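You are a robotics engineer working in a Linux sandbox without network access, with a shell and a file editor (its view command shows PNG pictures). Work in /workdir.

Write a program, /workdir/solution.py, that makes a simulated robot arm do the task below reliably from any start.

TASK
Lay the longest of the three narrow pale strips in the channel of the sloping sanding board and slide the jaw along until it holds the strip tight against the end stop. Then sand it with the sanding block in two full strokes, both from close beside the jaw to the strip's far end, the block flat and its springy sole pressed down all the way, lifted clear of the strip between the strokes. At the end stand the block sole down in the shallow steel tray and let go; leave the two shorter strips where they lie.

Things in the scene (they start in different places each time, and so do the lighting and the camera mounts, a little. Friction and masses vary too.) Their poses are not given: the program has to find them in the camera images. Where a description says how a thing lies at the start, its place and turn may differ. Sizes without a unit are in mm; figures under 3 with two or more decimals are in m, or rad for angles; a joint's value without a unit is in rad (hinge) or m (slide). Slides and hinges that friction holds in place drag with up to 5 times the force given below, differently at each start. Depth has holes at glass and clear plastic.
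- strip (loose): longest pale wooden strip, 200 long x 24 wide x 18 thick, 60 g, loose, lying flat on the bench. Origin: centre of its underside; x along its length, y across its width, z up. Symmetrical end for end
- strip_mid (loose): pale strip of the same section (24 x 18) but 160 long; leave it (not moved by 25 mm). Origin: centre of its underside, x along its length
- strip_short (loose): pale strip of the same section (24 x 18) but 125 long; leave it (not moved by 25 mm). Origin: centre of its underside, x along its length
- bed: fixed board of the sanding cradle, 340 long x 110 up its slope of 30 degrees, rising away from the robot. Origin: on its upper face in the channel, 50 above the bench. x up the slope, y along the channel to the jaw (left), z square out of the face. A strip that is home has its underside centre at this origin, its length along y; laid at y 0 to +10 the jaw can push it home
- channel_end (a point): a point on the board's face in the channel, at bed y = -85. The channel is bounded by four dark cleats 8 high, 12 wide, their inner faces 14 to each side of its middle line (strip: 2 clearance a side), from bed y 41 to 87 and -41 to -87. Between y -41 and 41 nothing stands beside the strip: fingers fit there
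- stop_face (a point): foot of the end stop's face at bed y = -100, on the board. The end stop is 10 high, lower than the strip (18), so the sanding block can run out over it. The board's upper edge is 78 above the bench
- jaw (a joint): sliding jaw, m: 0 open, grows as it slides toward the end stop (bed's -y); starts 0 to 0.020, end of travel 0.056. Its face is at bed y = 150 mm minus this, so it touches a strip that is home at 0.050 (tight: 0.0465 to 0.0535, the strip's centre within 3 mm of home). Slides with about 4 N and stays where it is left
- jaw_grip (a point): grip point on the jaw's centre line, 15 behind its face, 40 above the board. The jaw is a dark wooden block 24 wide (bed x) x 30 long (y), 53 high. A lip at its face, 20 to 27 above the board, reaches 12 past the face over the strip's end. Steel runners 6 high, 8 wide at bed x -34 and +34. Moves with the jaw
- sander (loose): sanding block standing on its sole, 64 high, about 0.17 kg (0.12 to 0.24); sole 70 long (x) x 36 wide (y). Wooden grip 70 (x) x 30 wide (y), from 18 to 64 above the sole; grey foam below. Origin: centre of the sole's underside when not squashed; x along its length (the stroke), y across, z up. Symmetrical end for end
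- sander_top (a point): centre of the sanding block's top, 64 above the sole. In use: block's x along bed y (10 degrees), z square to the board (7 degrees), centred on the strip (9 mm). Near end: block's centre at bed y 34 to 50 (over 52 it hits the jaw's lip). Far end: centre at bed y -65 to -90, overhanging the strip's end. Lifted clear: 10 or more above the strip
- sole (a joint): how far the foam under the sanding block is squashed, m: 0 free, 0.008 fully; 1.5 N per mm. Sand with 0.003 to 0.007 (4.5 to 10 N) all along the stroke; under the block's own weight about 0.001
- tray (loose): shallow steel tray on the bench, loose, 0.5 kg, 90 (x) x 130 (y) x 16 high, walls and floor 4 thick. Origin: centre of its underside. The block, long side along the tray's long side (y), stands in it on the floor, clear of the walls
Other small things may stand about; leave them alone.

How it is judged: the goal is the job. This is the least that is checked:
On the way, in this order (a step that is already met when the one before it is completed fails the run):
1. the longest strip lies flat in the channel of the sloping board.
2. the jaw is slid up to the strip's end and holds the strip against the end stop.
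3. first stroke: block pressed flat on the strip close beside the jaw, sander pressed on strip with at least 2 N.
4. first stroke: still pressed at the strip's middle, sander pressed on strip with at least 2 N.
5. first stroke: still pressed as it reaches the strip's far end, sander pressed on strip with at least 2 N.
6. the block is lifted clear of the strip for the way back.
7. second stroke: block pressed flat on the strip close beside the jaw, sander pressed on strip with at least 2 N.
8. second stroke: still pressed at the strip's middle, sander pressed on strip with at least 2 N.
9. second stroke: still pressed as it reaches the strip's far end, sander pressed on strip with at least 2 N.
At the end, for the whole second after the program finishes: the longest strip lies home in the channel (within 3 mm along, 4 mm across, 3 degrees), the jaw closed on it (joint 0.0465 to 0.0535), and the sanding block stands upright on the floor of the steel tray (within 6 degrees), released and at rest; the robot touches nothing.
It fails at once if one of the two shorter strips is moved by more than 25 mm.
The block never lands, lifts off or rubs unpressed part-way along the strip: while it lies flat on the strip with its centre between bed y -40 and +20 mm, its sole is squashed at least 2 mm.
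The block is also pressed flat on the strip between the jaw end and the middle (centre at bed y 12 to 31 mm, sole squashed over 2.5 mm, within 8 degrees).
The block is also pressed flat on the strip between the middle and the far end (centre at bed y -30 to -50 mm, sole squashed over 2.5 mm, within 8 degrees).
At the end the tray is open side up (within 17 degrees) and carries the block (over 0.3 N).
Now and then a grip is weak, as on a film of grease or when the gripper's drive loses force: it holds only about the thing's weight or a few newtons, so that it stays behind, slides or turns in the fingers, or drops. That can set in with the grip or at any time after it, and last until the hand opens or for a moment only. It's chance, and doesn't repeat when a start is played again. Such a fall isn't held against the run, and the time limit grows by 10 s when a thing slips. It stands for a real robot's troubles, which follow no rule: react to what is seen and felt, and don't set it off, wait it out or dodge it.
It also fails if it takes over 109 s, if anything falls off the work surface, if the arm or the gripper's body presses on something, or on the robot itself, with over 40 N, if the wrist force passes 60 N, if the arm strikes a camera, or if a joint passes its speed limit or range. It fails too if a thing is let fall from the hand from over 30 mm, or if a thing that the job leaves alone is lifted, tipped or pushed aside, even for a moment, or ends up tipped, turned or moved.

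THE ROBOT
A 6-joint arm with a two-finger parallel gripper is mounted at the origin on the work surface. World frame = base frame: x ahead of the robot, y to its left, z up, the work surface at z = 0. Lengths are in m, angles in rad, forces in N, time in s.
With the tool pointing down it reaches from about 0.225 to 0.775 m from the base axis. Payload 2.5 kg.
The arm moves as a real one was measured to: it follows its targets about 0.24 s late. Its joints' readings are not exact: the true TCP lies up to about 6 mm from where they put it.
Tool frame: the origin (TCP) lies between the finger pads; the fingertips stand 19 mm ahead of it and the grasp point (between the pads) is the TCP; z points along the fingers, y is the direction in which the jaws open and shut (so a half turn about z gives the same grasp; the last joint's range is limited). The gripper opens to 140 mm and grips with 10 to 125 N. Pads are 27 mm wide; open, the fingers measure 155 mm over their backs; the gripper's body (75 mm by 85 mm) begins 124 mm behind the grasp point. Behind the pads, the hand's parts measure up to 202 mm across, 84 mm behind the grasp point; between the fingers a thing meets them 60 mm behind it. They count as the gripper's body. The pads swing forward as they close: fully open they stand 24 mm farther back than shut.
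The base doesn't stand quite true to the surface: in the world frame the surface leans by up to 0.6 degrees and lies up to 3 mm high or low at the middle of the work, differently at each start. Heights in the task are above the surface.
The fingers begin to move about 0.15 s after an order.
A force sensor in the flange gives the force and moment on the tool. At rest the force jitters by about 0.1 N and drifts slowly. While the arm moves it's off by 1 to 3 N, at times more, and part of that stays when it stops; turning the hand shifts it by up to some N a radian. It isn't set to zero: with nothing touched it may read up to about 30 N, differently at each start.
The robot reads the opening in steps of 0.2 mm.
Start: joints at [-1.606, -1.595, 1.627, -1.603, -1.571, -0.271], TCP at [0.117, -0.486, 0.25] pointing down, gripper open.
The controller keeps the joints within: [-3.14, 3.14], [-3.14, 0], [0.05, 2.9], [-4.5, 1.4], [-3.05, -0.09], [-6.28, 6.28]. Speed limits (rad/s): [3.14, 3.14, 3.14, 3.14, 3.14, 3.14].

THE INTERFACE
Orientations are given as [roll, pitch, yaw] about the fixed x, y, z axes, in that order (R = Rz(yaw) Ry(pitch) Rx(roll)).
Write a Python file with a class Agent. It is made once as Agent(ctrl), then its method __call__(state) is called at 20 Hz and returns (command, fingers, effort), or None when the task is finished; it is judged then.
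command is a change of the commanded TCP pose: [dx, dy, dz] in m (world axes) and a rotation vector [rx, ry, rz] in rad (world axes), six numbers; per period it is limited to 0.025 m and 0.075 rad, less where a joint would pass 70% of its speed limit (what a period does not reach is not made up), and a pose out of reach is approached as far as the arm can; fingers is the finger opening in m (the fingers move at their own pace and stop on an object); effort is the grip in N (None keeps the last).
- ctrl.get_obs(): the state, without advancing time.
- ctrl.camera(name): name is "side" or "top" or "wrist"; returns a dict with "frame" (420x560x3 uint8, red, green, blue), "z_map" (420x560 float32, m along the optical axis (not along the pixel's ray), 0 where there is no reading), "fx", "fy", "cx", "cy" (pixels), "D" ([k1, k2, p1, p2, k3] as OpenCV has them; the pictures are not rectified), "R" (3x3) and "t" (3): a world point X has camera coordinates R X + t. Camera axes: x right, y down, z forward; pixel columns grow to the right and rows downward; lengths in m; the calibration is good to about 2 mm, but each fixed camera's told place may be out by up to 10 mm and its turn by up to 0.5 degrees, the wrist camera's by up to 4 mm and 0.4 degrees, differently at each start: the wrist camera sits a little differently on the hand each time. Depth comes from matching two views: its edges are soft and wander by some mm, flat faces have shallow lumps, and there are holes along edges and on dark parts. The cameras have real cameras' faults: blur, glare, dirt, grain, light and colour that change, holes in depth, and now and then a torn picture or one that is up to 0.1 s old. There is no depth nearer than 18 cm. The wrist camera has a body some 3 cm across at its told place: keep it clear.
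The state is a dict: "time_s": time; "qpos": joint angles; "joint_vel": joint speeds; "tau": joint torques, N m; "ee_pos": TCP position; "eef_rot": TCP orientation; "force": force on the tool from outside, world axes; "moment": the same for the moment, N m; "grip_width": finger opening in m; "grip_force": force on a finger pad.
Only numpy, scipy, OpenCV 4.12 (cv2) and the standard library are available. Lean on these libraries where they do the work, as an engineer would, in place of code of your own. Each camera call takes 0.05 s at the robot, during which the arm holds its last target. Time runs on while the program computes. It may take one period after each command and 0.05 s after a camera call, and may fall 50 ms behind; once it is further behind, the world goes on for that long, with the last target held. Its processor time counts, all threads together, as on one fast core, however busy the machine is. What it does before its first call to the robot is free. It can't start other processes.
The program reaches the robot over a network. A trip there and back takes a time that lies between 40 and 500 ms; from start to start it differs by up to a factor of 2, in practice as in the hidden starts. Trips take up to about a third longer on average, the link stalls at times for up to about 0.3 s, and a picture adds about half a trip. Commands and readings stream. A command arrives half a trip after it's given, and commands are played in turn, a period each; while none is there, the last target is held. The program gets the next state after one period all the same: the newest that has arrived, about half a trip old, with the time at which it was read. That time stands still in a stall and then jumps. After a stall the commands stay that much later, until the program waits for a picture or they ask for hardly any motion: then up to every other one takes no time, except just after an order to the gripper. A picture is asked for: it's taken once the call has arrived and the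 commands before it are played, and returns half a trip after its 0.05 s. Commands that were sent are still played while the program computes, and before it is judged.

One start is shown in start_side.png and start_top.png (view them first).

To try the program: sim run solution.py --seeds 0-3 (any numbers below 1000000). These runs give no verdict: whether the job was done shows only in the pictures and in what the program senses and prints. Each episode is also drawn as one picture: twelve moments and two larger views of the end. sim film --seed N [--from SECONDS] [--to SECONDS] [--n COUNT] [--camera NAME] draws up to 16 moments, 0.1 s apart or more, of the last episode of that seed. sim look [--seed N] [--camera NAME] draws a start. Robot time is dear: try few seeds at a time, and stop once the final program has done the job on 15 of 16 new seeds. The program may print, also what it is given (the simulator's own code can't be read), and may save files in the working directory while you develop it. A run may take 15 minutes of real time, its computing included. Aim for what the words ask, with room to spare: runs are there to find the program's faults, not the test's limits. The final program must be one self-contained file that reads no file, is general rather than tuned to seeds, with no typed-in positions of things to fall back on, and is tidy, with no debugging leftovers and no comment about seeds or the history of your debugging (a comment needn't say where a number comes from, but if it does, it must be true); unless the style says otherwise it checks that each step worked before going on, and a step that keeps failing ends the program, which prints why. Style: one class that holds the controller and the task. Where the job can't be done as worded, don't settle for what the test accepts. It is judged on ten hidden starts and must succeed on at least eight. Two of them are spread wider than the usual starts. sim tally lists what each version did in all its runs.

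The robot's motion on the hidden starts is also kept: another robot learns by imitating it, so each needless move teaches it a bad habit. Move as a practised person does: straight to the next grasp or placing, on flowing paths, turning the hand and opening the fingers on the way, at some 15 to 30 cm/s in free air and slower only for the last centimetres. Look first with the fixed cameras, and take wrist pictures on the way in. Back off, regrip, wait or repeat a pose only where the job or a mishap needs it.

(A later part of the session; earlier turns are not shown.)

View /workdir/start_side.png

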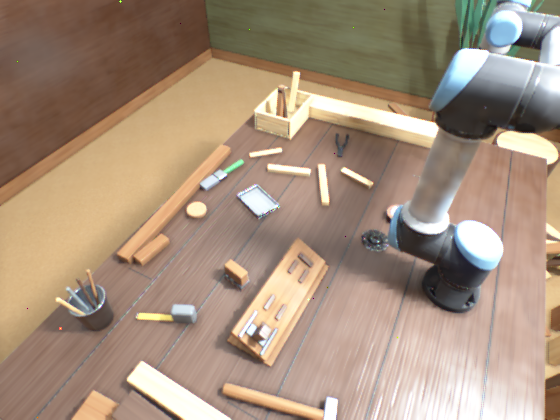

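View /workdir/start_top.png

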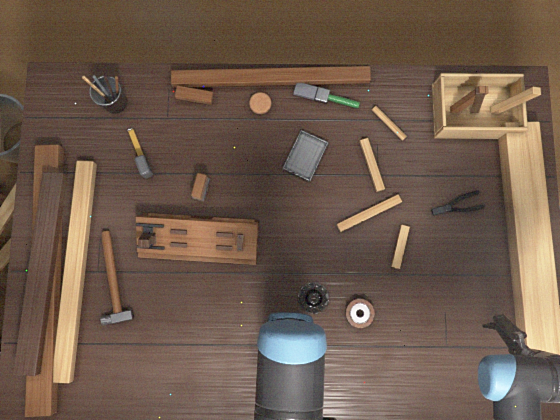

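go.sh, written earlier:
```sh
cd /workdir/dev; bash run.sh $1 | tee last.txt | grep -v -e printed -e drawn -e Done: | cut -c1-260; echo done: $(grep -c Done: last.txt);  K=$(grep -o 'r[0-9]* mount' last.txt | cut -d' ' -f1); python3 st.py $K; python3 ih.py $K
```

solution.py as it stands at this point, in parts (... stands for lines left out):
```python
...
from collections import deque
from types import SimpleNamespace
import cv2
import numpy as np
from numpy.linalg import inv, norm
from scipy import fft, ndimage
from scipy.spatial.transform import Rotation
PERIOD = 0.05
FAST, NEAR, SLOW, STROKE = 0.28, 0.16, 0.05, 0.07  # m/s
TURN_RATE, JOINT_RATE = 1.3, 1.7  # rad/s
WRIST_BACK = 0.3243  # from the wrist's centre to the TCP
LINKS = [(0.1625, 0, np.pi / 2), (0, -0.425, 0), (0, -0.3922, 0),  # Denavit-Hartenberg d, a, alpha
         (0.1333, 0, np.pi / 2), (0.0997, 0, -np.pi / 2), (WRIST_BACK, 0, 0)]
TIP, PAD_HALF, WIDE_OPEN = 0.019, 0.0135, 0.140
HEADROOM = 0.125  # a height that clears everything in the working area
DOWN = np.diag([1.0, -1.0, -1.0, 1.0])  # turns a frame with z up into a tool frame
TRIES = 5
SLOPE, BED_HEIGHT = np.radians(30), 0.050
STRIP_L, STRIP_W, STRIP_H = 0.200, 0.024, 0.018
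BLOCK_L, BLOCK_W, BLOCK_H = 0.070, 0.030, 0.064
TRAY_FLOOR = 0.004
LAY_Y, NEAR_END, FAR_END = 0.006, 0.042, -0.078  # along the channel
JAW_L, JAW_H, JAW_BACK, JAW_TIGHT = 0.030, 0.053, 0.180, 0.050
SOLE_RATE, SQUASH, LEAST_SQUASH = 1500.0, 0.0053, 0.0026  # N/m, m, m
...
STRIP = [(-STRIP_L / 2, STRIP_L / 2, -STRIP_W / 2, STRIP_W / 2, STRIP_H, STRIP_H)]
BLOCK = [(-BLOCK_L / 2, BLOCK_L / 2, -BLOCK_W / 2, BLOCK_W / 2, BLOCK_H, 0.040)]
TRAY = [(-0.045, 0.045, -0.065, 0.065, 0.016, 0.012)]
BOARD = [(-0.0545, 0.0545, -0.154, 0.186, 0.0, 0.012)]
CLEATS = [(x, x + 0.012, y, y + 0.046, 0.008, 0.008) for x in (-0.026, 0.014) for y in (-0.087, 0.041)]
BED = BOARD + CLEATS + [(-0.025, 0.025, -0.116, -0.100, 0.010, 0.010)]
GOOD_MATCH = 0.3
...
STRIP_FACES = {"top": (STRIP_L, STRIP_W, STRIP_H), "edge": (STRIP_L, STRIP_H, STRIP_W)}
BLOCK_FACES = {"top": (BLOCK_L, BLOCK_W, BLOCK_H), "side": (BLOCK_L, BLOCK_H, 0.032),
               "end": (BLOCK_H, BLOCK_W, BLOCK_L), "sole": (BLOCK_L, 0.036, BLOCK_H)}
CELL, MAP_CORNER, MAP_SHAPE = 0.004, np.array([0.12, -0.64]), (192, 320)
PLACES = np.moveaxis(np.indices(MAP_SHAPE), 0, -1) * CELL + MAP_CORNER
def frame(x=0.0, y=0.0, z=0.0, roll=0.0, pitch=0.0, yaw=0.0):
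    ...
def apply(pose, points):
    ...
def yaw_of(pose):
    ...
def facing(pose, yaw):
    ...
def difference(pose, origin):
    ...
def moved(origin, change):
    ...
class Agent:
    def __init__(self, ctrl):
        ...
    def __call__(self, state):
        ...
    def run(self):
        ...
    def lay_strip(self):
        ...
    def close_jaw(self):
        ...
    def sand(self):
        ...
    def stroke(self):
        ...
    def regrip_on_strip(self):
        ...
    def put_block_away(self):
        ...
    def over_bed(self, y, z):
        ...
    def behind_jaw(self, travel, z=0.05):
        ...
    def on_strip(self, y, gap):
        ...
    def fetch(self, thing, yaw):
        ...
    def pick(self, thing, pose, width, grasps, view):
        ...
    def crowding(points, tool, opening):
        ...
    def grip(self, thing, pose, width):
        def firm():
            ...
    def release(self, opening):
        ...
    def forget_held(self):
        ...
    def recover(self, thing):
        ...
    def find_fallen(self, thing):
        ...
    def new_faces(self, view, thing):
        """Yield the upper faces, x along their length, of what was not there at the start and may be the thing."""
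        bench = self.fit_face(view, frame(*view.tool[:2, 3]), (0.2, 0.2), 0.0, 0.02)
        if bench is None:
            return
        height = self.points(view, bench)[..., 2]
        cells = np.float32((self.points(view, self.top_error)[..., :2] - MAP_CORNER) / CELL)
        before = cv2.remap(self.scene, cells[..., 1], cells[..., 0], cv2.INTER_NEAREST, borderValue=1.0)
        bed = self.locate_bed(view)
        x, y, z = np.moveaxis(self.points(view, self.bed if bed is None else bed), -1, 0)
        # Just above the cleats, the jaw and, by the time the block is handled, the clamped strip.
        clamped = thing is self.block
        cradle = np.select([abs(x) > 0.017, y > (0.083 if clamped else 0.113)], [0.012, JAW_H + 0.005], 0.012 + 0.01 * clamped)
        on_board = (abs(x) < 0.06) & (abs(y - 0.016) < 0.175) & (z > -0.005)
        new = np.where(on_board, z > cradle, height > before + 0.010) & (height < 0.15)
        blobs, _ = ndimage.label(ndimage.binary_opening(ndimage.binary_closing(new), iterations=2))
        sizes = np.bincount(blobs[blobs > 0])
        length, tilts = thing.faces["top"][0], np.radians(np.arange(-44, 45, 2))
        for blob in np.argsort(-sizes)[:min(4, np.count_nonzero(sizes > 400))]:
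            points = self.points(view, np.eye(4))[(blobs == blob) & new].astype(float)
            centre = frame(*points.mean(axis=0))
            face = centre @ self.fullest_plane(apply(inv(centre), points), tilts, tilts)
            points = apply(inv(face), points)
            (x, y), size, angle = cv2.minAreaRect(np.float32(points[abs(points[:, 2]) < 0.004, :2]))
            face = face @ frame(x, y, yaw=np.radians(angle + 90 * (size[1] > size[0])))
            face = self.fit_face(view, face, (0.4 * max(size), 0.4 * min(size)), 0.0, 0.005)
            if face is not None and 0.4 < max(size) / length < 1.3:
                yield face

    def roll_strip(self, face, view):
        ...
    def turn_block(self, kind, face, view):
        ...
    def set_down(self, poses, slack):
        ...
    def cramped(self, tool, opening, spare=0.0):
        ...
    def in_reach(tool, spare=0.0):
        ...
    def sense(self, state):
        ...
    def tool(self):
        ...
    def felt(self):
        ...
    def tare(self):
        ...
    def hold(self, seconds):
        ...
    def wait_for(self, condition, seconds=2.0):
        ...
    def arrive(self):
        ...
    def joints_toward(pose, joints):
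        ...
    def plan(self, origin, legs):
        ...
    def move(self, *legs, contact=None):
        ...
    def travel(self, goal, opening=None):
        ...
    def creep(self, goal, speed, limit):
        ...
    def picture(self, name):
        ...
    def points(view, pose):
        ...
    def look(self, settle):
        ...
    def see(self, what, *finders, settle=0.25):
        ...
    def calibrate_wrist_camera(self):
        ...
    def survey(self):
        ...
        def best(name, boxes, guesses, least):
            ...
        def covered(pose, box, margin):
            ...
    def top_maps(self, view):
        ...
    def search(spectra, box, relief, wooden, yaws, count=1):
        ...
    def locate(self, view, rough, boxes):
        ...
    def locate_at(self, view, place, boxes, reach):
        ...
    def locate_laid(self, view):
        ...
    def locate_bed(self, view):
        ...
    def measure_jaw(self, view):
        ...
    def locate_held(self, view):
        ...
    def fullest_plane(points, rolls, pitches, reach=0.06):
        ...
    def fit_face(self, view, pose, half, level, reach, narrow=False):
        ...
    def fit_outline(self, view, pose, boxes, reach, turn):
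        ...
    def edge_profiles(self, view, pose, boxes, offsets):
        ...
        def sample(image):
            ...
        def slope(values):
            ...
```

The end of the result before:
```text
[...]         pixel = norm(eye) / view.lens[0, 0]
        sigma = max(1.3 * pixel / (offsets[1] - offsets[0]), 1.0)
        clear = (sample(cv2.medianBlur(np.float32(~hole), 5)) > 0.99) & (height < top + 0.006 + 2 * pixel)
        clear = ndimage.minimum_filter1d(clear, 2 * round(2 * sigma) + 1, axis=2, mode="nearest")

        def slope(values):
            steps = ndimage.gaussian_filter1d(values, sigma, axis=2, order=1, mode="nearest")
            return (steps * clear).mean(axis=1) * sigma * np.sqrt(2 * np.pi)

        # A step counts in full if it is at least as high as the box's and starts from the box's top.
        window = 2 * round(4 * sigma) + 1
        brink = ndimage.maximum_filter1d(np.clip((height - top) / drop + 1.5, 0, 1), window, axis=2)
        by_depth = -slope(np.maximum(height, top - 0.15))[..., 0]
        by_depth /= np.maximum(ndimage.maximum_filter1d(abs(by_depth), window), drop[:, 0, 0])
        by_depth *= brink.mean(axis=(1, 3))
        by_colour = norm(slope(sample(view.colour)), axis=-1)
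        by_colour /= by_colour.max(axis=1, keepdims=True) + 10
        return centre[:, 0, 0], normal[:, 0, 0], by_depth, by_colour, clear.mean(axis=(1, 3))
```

```bash
cd /workdir && python3 - <<'E'
s=open('solution.py').read()
old="""        cradle = np.select([abs(x) > 0.017, y > (0.083 if clamped else 0.113)], [0.012, JAW_H + 0.005], 0.012 + 0.01 * clamped)
"""
new="""        jaw_from, in_channel = (0.083, STRIP_H + 0.004) if thing is self.block else (0.113, 0.012)
        cradle = np.select([abs(x) > 0.017, y > jaw_from], [0.012, JAW_H + 0.005], in_channel)
"""
assert old in s
s=s.replace("        clamped = thing is self.block\n"+old,new)
open('solution.py','w').write(s)
E
grep -n clamped solution.py; awk 'length>120{print FILENAME": "FNR}' solution.py; python3 -m pyflakes solution.py 2>&1 | head; cat dev/go.sh; ls; sim run solution.py --seeds 200-207
```

```text
139:        print("Done: the strip is clamped and sanded, and the block stands in the tray.")
376:        # Just above the cleats, the jaw and, by the time the block is handled, the clamped strip.
cd /workdir/dev; bash run.sh $1 | tee last.txt | grep -v -e printed -e drawn -e Done: | cut -c1-260; echo done: $(grep -c Done: last.txt);  K=$(grep -o 'r[0-9]* mount' last.txt | cut -d' ' -f1); python3 st.py $K; python3 ih.py $K
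dev
pics
solution.py
start_side.png
start_top.png
seed 200: ran (39.34 s, 0.33 s of it while the program computed)
  peaks (forces smoothed over 0.04 s; joint_speed as a share of its limit): {'wrist_N': 27.24, 'joint_speed': 0.54}
  printed:
    Done: the strip is clamped and sanded, and the block stands in the tray.
seed 201: ran (39.67 s, 0.33 s of it while the program computed)
  peaks (forces smoothed over 0.04 s; joint_speed as a share of its limit): {'wrist_N': 22.34, 'joint_speed': 0.41}
  printed:
    Done: the strip is clamped and sanded, and the block stands in the tray.
seed 202: ran (39.57 s, 0.32 s of it while the program computed)
  peaks (forces smoothed over 0.04 s; joint_speed as a share of its limit): {'wrist_N': 19.11, 'joint_speed': 0.47}
  printed:
    Done: the strip is clamped and sanded, and the block stands in the tray.
seed 203: ran (36.98 s, 0.37 s of it while the program computed)
  peaks (forces smoothed over 0.04 s; joint_speed as a share of its limit): {'wrist_N': 22.58, 'joint_speed': 0.48}
  printed:
    Done: the strip is clamped and sanded, and the block stands in the tray.
seed 204: ran (40.23 s, 0.36 s of it while the program computed)
  peaks (forces smoothed over 0.04 s; joint_speed as a share of its limit): {'wrist_N': 23.45, 'joint_speed': 0.51}
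  printed:
    Done: the strip is clamped and sanded, and the block stands in the tray.
seed 205: ran (41.39 s, 0.3 s of it while the program computed)
  peaks (forces smoothed over 0.04 s; joint_speed as a share of its limit): {'wrist_N': 21.17, 'joint_speed': 0.53}
  printed:
    Done: the strip is clamped and sanded, and the block stands in the tray.
seed 206: ran (47.57 s, 0.48 s of it while the program computed)
  peaks (forces smoothed over 0.04 s; joint_speed as a share of its limit): {'wrist_N': 21.99, 'joint_speed': 0.4}
  printed:
    6.7 s, lay_strip: the strip slipped out of the fingers
    31.3 s, sand: the block slid in the fingers
    Done: the strip is clamped and sanded, and the block stands in the tray.
seed 207: ran (39.28 s, 0.34 s of it while the program computed)
  peaks (forces smoothed over 0.04 s; joint_speed as a share of its limit): {'wrist_N': 23.14, 'joint_speed': 0.4}
  printed:
    Done: the strip is clamped and sanded, and the block stands in the tray.
seed 200 drawn, picture: /workdir/pics/film_110_200.png
seed 201 drawn, picture: /workdir/pics/film_110_201.png
seed 202 drawn, picture: /workdir/pics/film_110_202.png
seed 203 drawn, picture: /workdir/pics/film_110_203.png
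seed 204 drawn, picture: /workdir/pics/film_110_204.png
seed 205 drawn, picture: /workdir/pics/film_110_205.png
seed 206 drawn, picture: /workdir/pics/film_110_206.png
seed 207 drawn, picture: /workdir/pics/film_110_207.png
8 run
```

View /workdir/pics/film_110_206.png

View /workdir/pics/film_110_200.png

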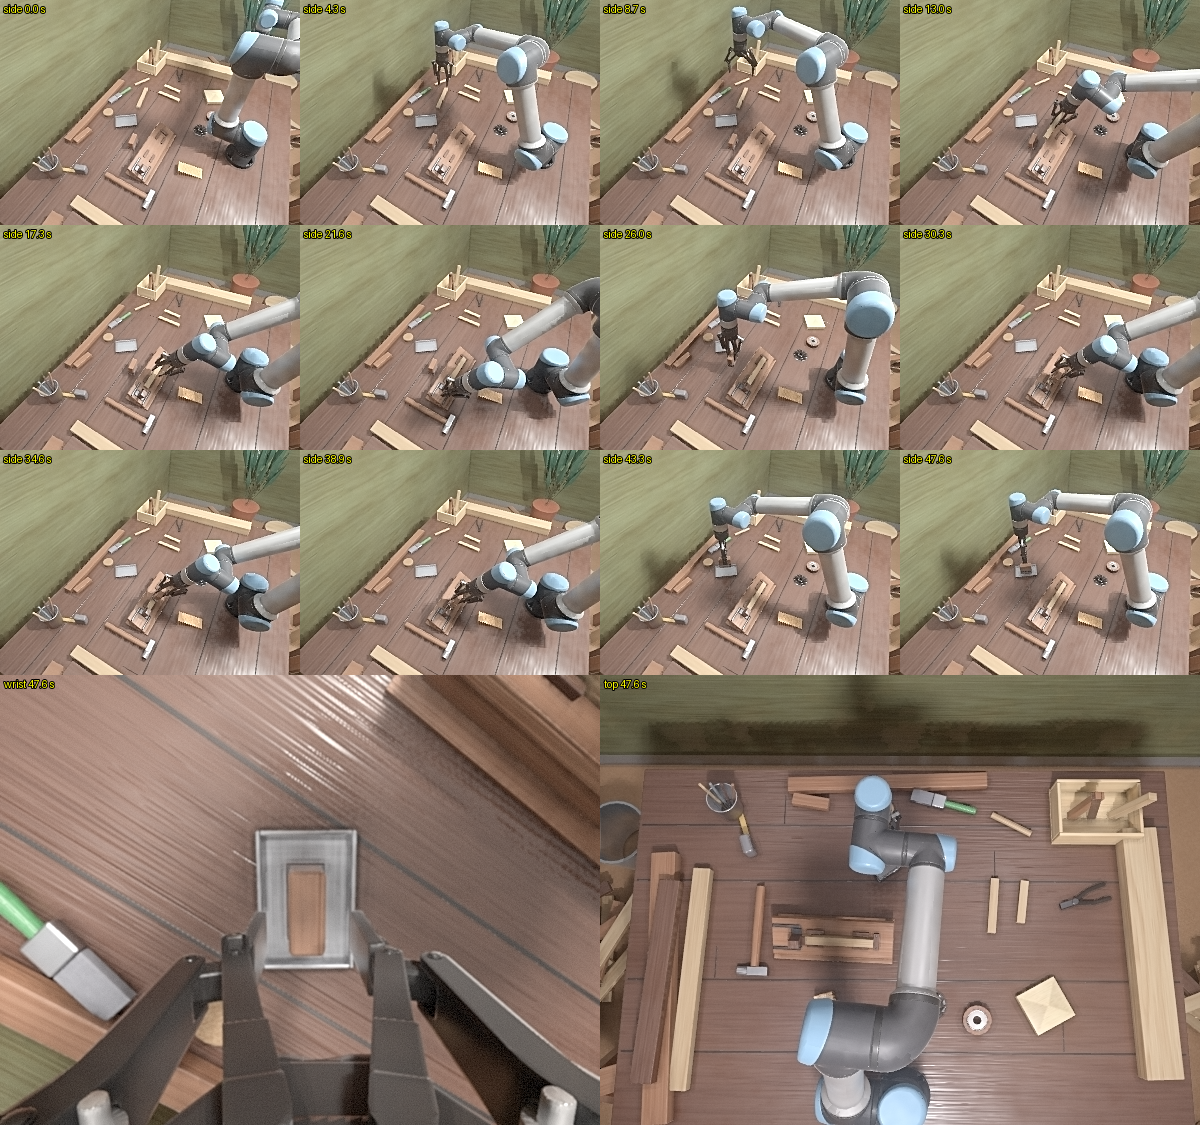

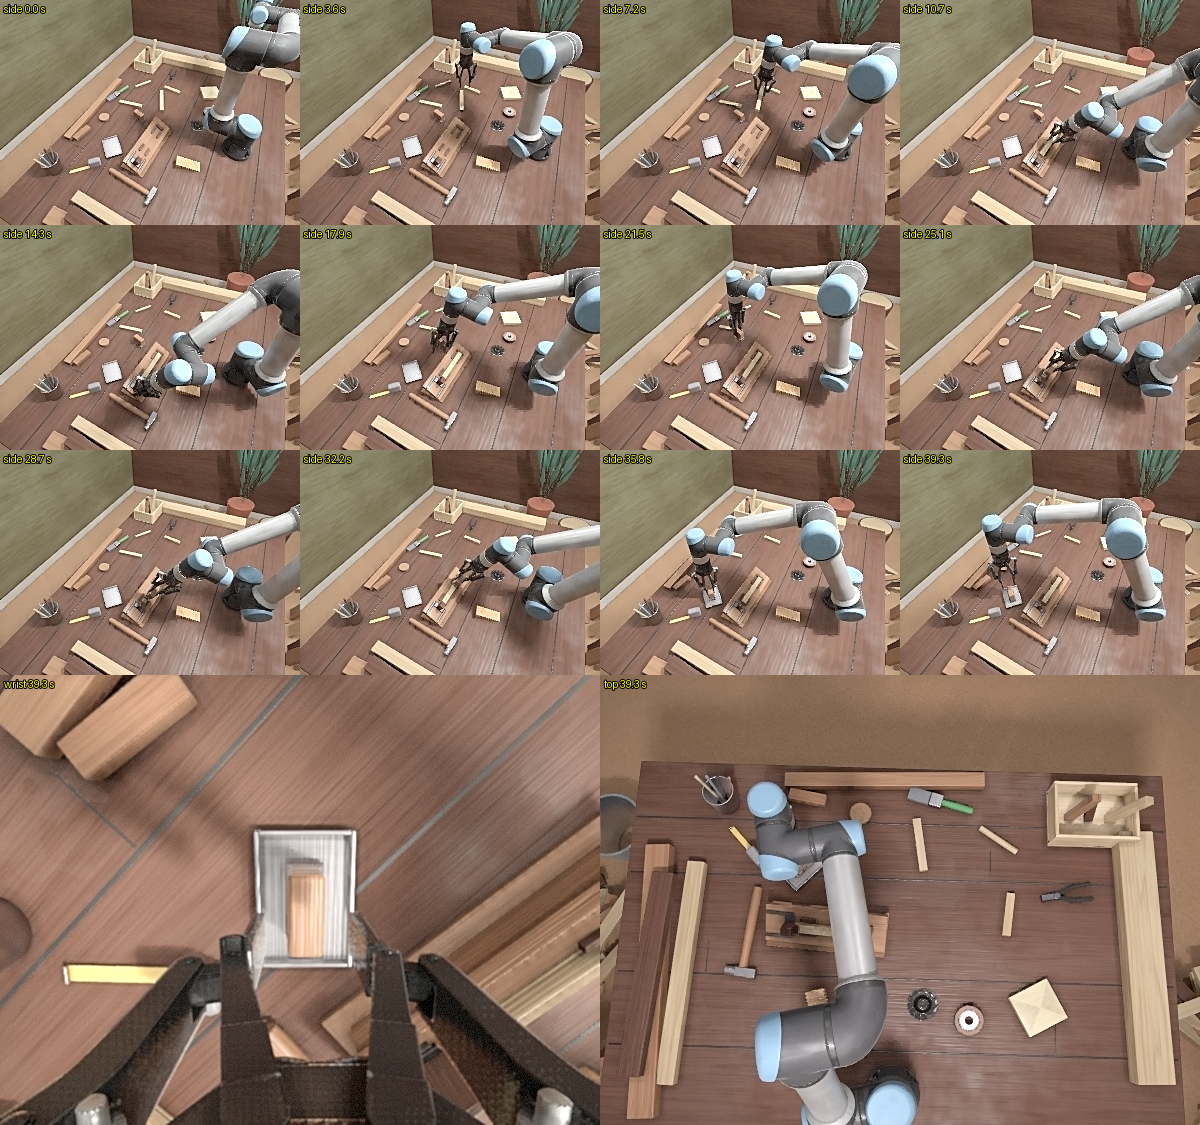

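```bash
cd /workdir && sim run solution.py --seeds 208-215 | grep -v drawn; sim tally | tail -15
```

```text
seed 208: ran (38.9 s, 0.33 s of it while the program computed)
  peaks (forces smoothed over 0.04 s; joint_speed as a share of its limit): {'wrist_N': 23.76, 'joint_speed': 0.46}
  printed:
    Done: the strip is clamped and sanded, and the block stands in the tray.
seed 209: ran (37.99 s, 0.34 s of it while the program computed)
  peaks (forces smoothed over 0.04 s; joint_speed as a share of its limit): {'wrist_N': 24.43, 'joint_speed': 0.45}
  printed:
    Done: the strip is clamped and sanded, and the block stands in the tray.
seed 210: ran (41.08 s, 0.34 s of it while the program computed)
  peaks (forces smoothed over 0.04 s; joint_speed as a share of its limit): {'wrist_N': 22.37, 'joint_speed': 0.53}
  printed:
    Done: the strip is clamped and sanded, and the block stands in the tray.
seed 211: ran (45.43 s, 0.55 s of it while the program computed)
  peaks (forces smoothed over 0.04 s; joint_speed as a share of its limit): {'wrist_N': 23.86, 'joint_speed': 0.53}
  printed:
    22.2 s, sand: the block slipped out of the fingers
    Done: the strip is clamped and sanded, and the block stands in the tray.
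seed 212: ran (38.16 s, 0.3 s of it while the program computed)
  peaks (forces smoothed over 0.04 s; joint_speed as a share of its limit): {'wrist_N': 16.88, 'joint_speed': 0.52}
  printed:
    Done: the strip is clamped and sanded, and the block stands in the tray.
seed 213: ran (37.95 s, 0.34 s of it while the program computed)
  peaks (forces smoothed over 0.04 s; joint_speed as a share of its limit): {'wrist_N': 23.54, 'joint_speed': 0.53}
  printed:
    Done: the strip is clamped and sanded, and the block stands in the tray.
seed 214: ran (39.03 s, 0.35 s of it while the program computed)
  peaks (forces smoothed over 0.04 s; joint_speed as a share of its limit): {'wrist_N': 23.3, 'joint_speed': 0.46}
  printed:
    Done: the strip is clamped and sanded, and the block stands in the tray.
seed 215: ran (38.39 s, 0.36 s of it while the program computed)
  peaks (forces smoothed over 0.04 s; joint_speed as a share of its limit): {'wrist_N': 24.31, 'joint_speed': 0.48}
  printed:
    Done: the strip is clamped and sanded, and the block stands in the tray.
8 run
versions 1-7: 23 runs
version 8, dev/t.py: 2 runs, on seeds 6-7; peak wrist force 25 N, highest fall 0 mm, largest shift of a thing to be left alone 0 mm
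version 9, dev/t.py: 1 runs, on seeds 6; peak wrist force 25 N, highest fall 0 mm, largest shift of a thing to be left alone 0 mm
version 10, dev/t.py: 8 runs, on seeds 8-15; peak wrist force 51 N, highest fall 0 mm, largest shift of a thing to be left alone 0 mm
version 11, dev/t.py: 6 runs, on seeds 16-21; peak wrist force 27 N, highest fall 1 mm, largest shift of a thing to be left alone 0 mm
version 12, dev/grab.py: 48 runs, on seeds 100-147; peak wrist force 0 N, highest fall 0 mm, largest shift of a thing to be left alone 0 mm
version 13, dev/t.py: 2 runs, on seeds 22-23; peak wrist force 37 N, highest fall 88 mm, largest shift of a thing to be left alone 0 mm
version 14, dev/t.py: 2 runs, on seeds 22,24; peak wrist force 24 N, highest fall 71 mm, largest shift of a thing to be left alone 0 mm
version 15, dev/t.py: 2 runs, on seeds 24-25; peak wrist force 23 N, highest fall 56 mm, largest shift of a thing to be left alone 0 mm
version 16, dev/t.py: 2 runs, on seeds 24-25; peak wrist force 23 N, highest fall 23 mm, largest shift of a thing to be left alone 9 mm
version 17, dev/t.py: 2 runs, on seeds 24,26; peak wrist force 24 N, highest fall 97 mm, largest shift of a thing to be left alone 0 mm
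version 18, dev/t.py: 4 runs, on seeds 27-30; peak wrist force 30 N, highest fall 1 mm, largest shift of a thing to be left alone 0 mm
version 19, solution.py as it stands: 16 runs, on seeds 200-215; peak wrist force 27 N, highest fall 1 mm, largest shift of a thing to be left alone 0 mm
```

```bash
cd /workdir && python3 - <<'E'
import cv2,glob,numpy as np
for n,seeds in enumerate([range(200,208),range(208,216)]):
    t=[]
    for s in seeds:
        im=cv2.imread(sorted(glob.glob(f'pics/film_*_{s}.png'))[-1])
        a=im[675:,:]
        tile=np.hstack([a[100:400,200:420],a[100:400,700:1150]]).copy()
        cv2.putText(tile,str(s),(5,20),0,0.7,(0,255,255),2); t.append(tile)
    cv2.imwrite(f'dev/end{n}.png',np.vstack([np.hstack(t[i:i+2]) for i in range(0,8,2)]))
E
```

View /workdir/dev/end0.png

View /workdir/dev/end1.png

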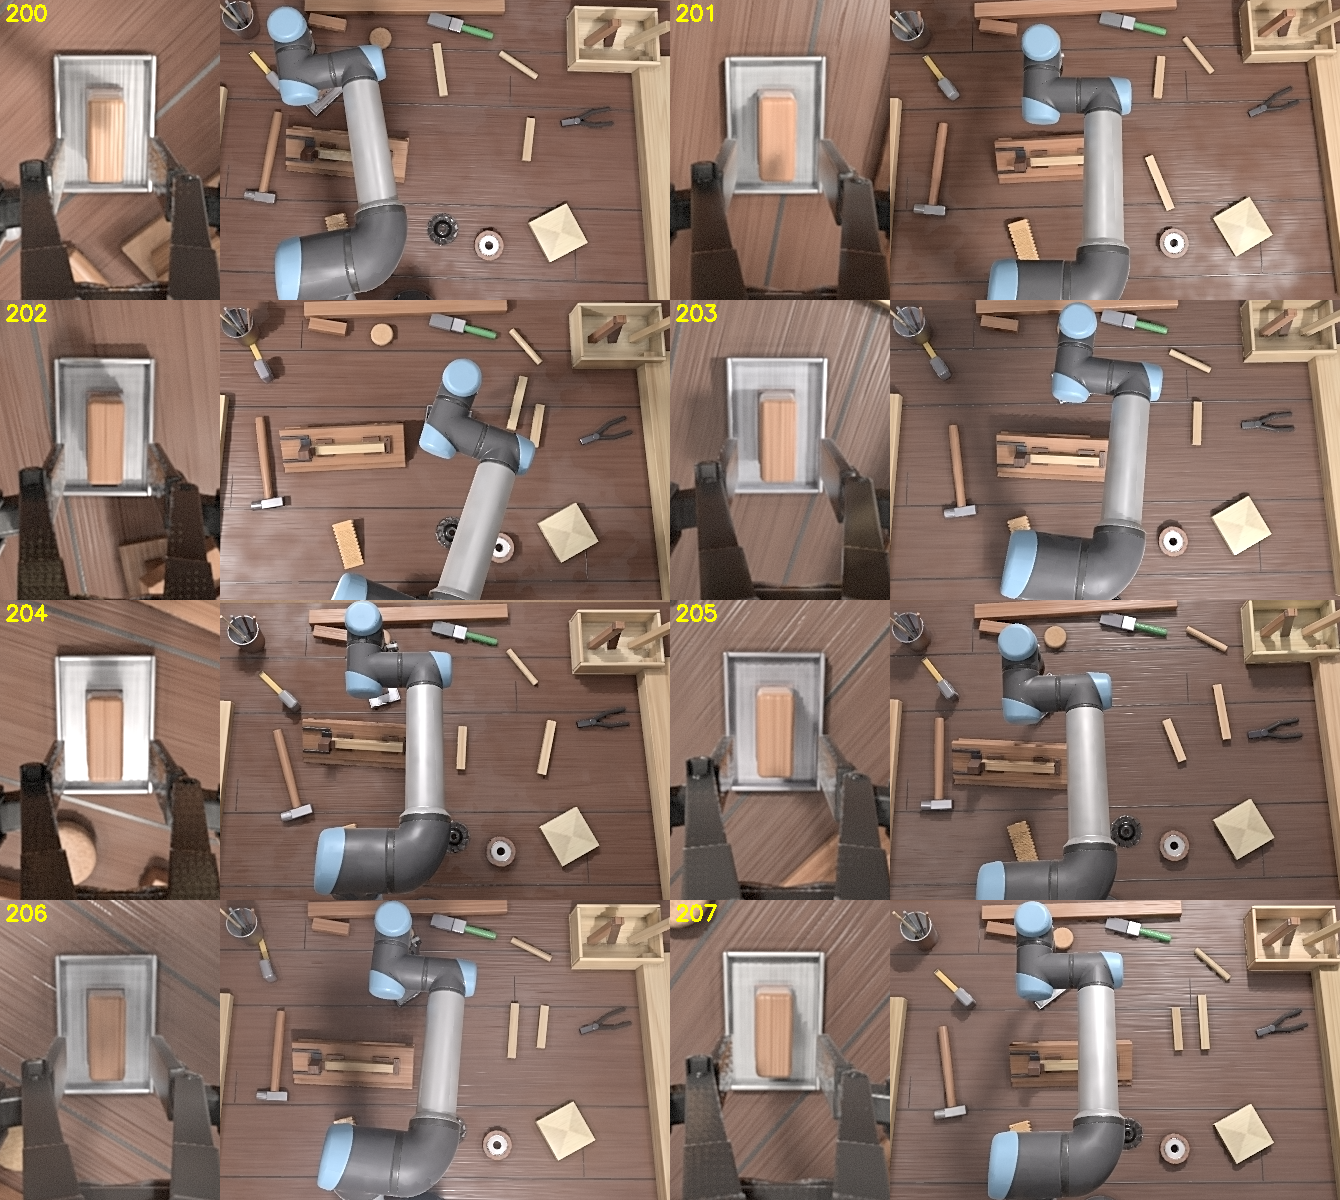

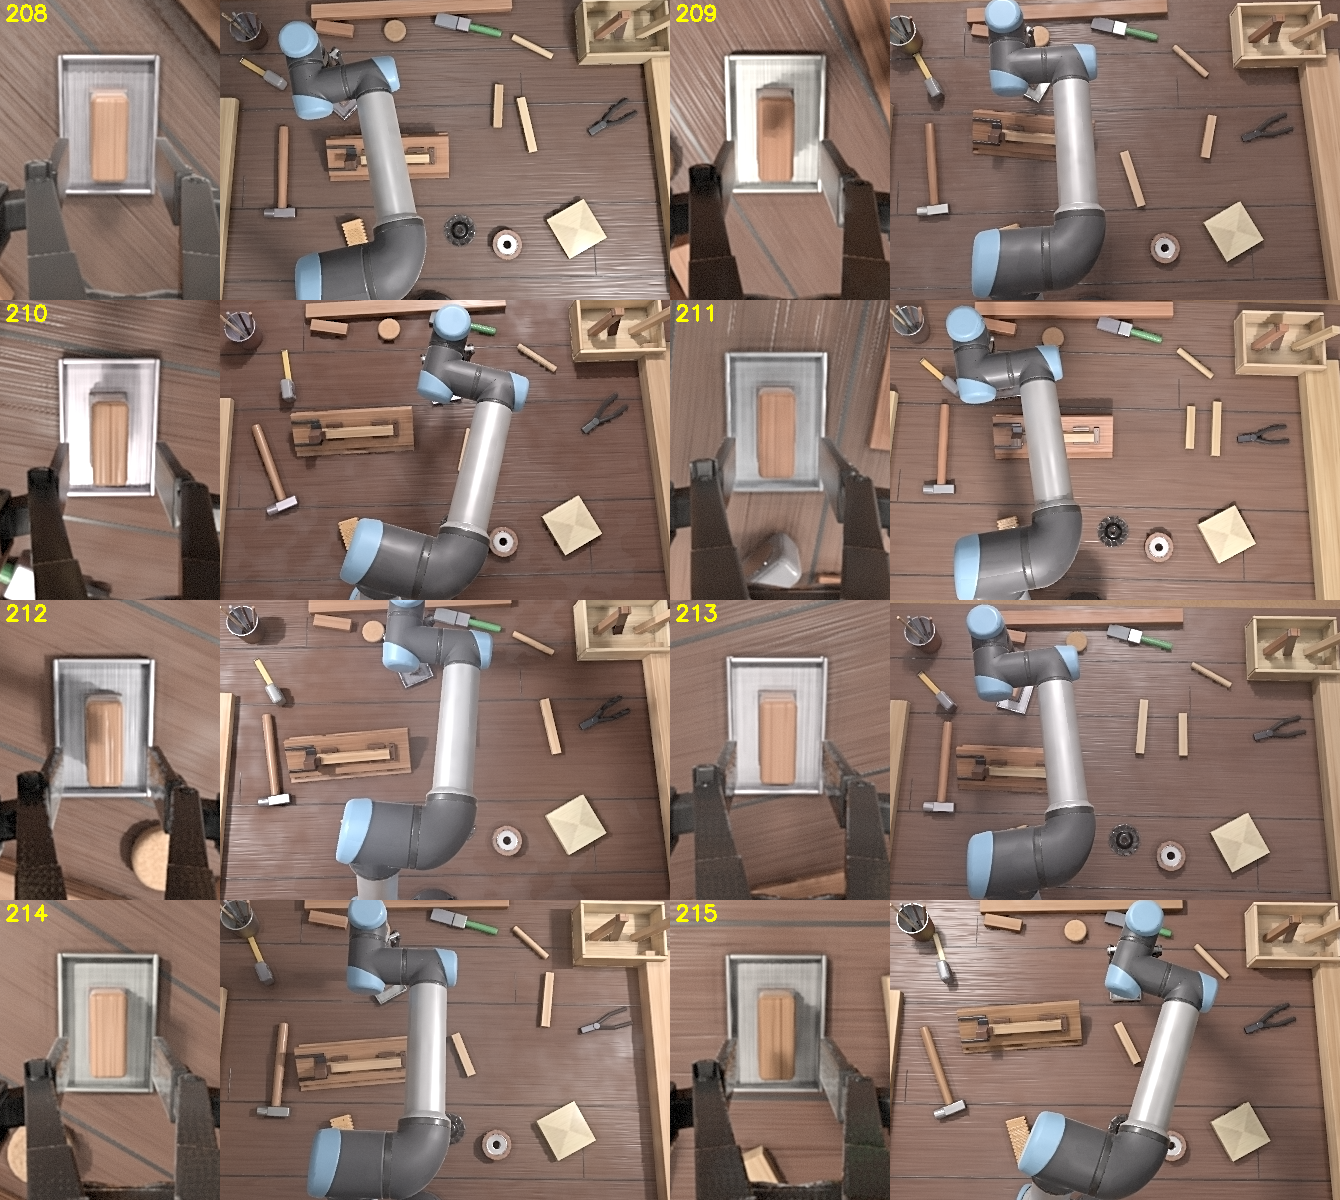

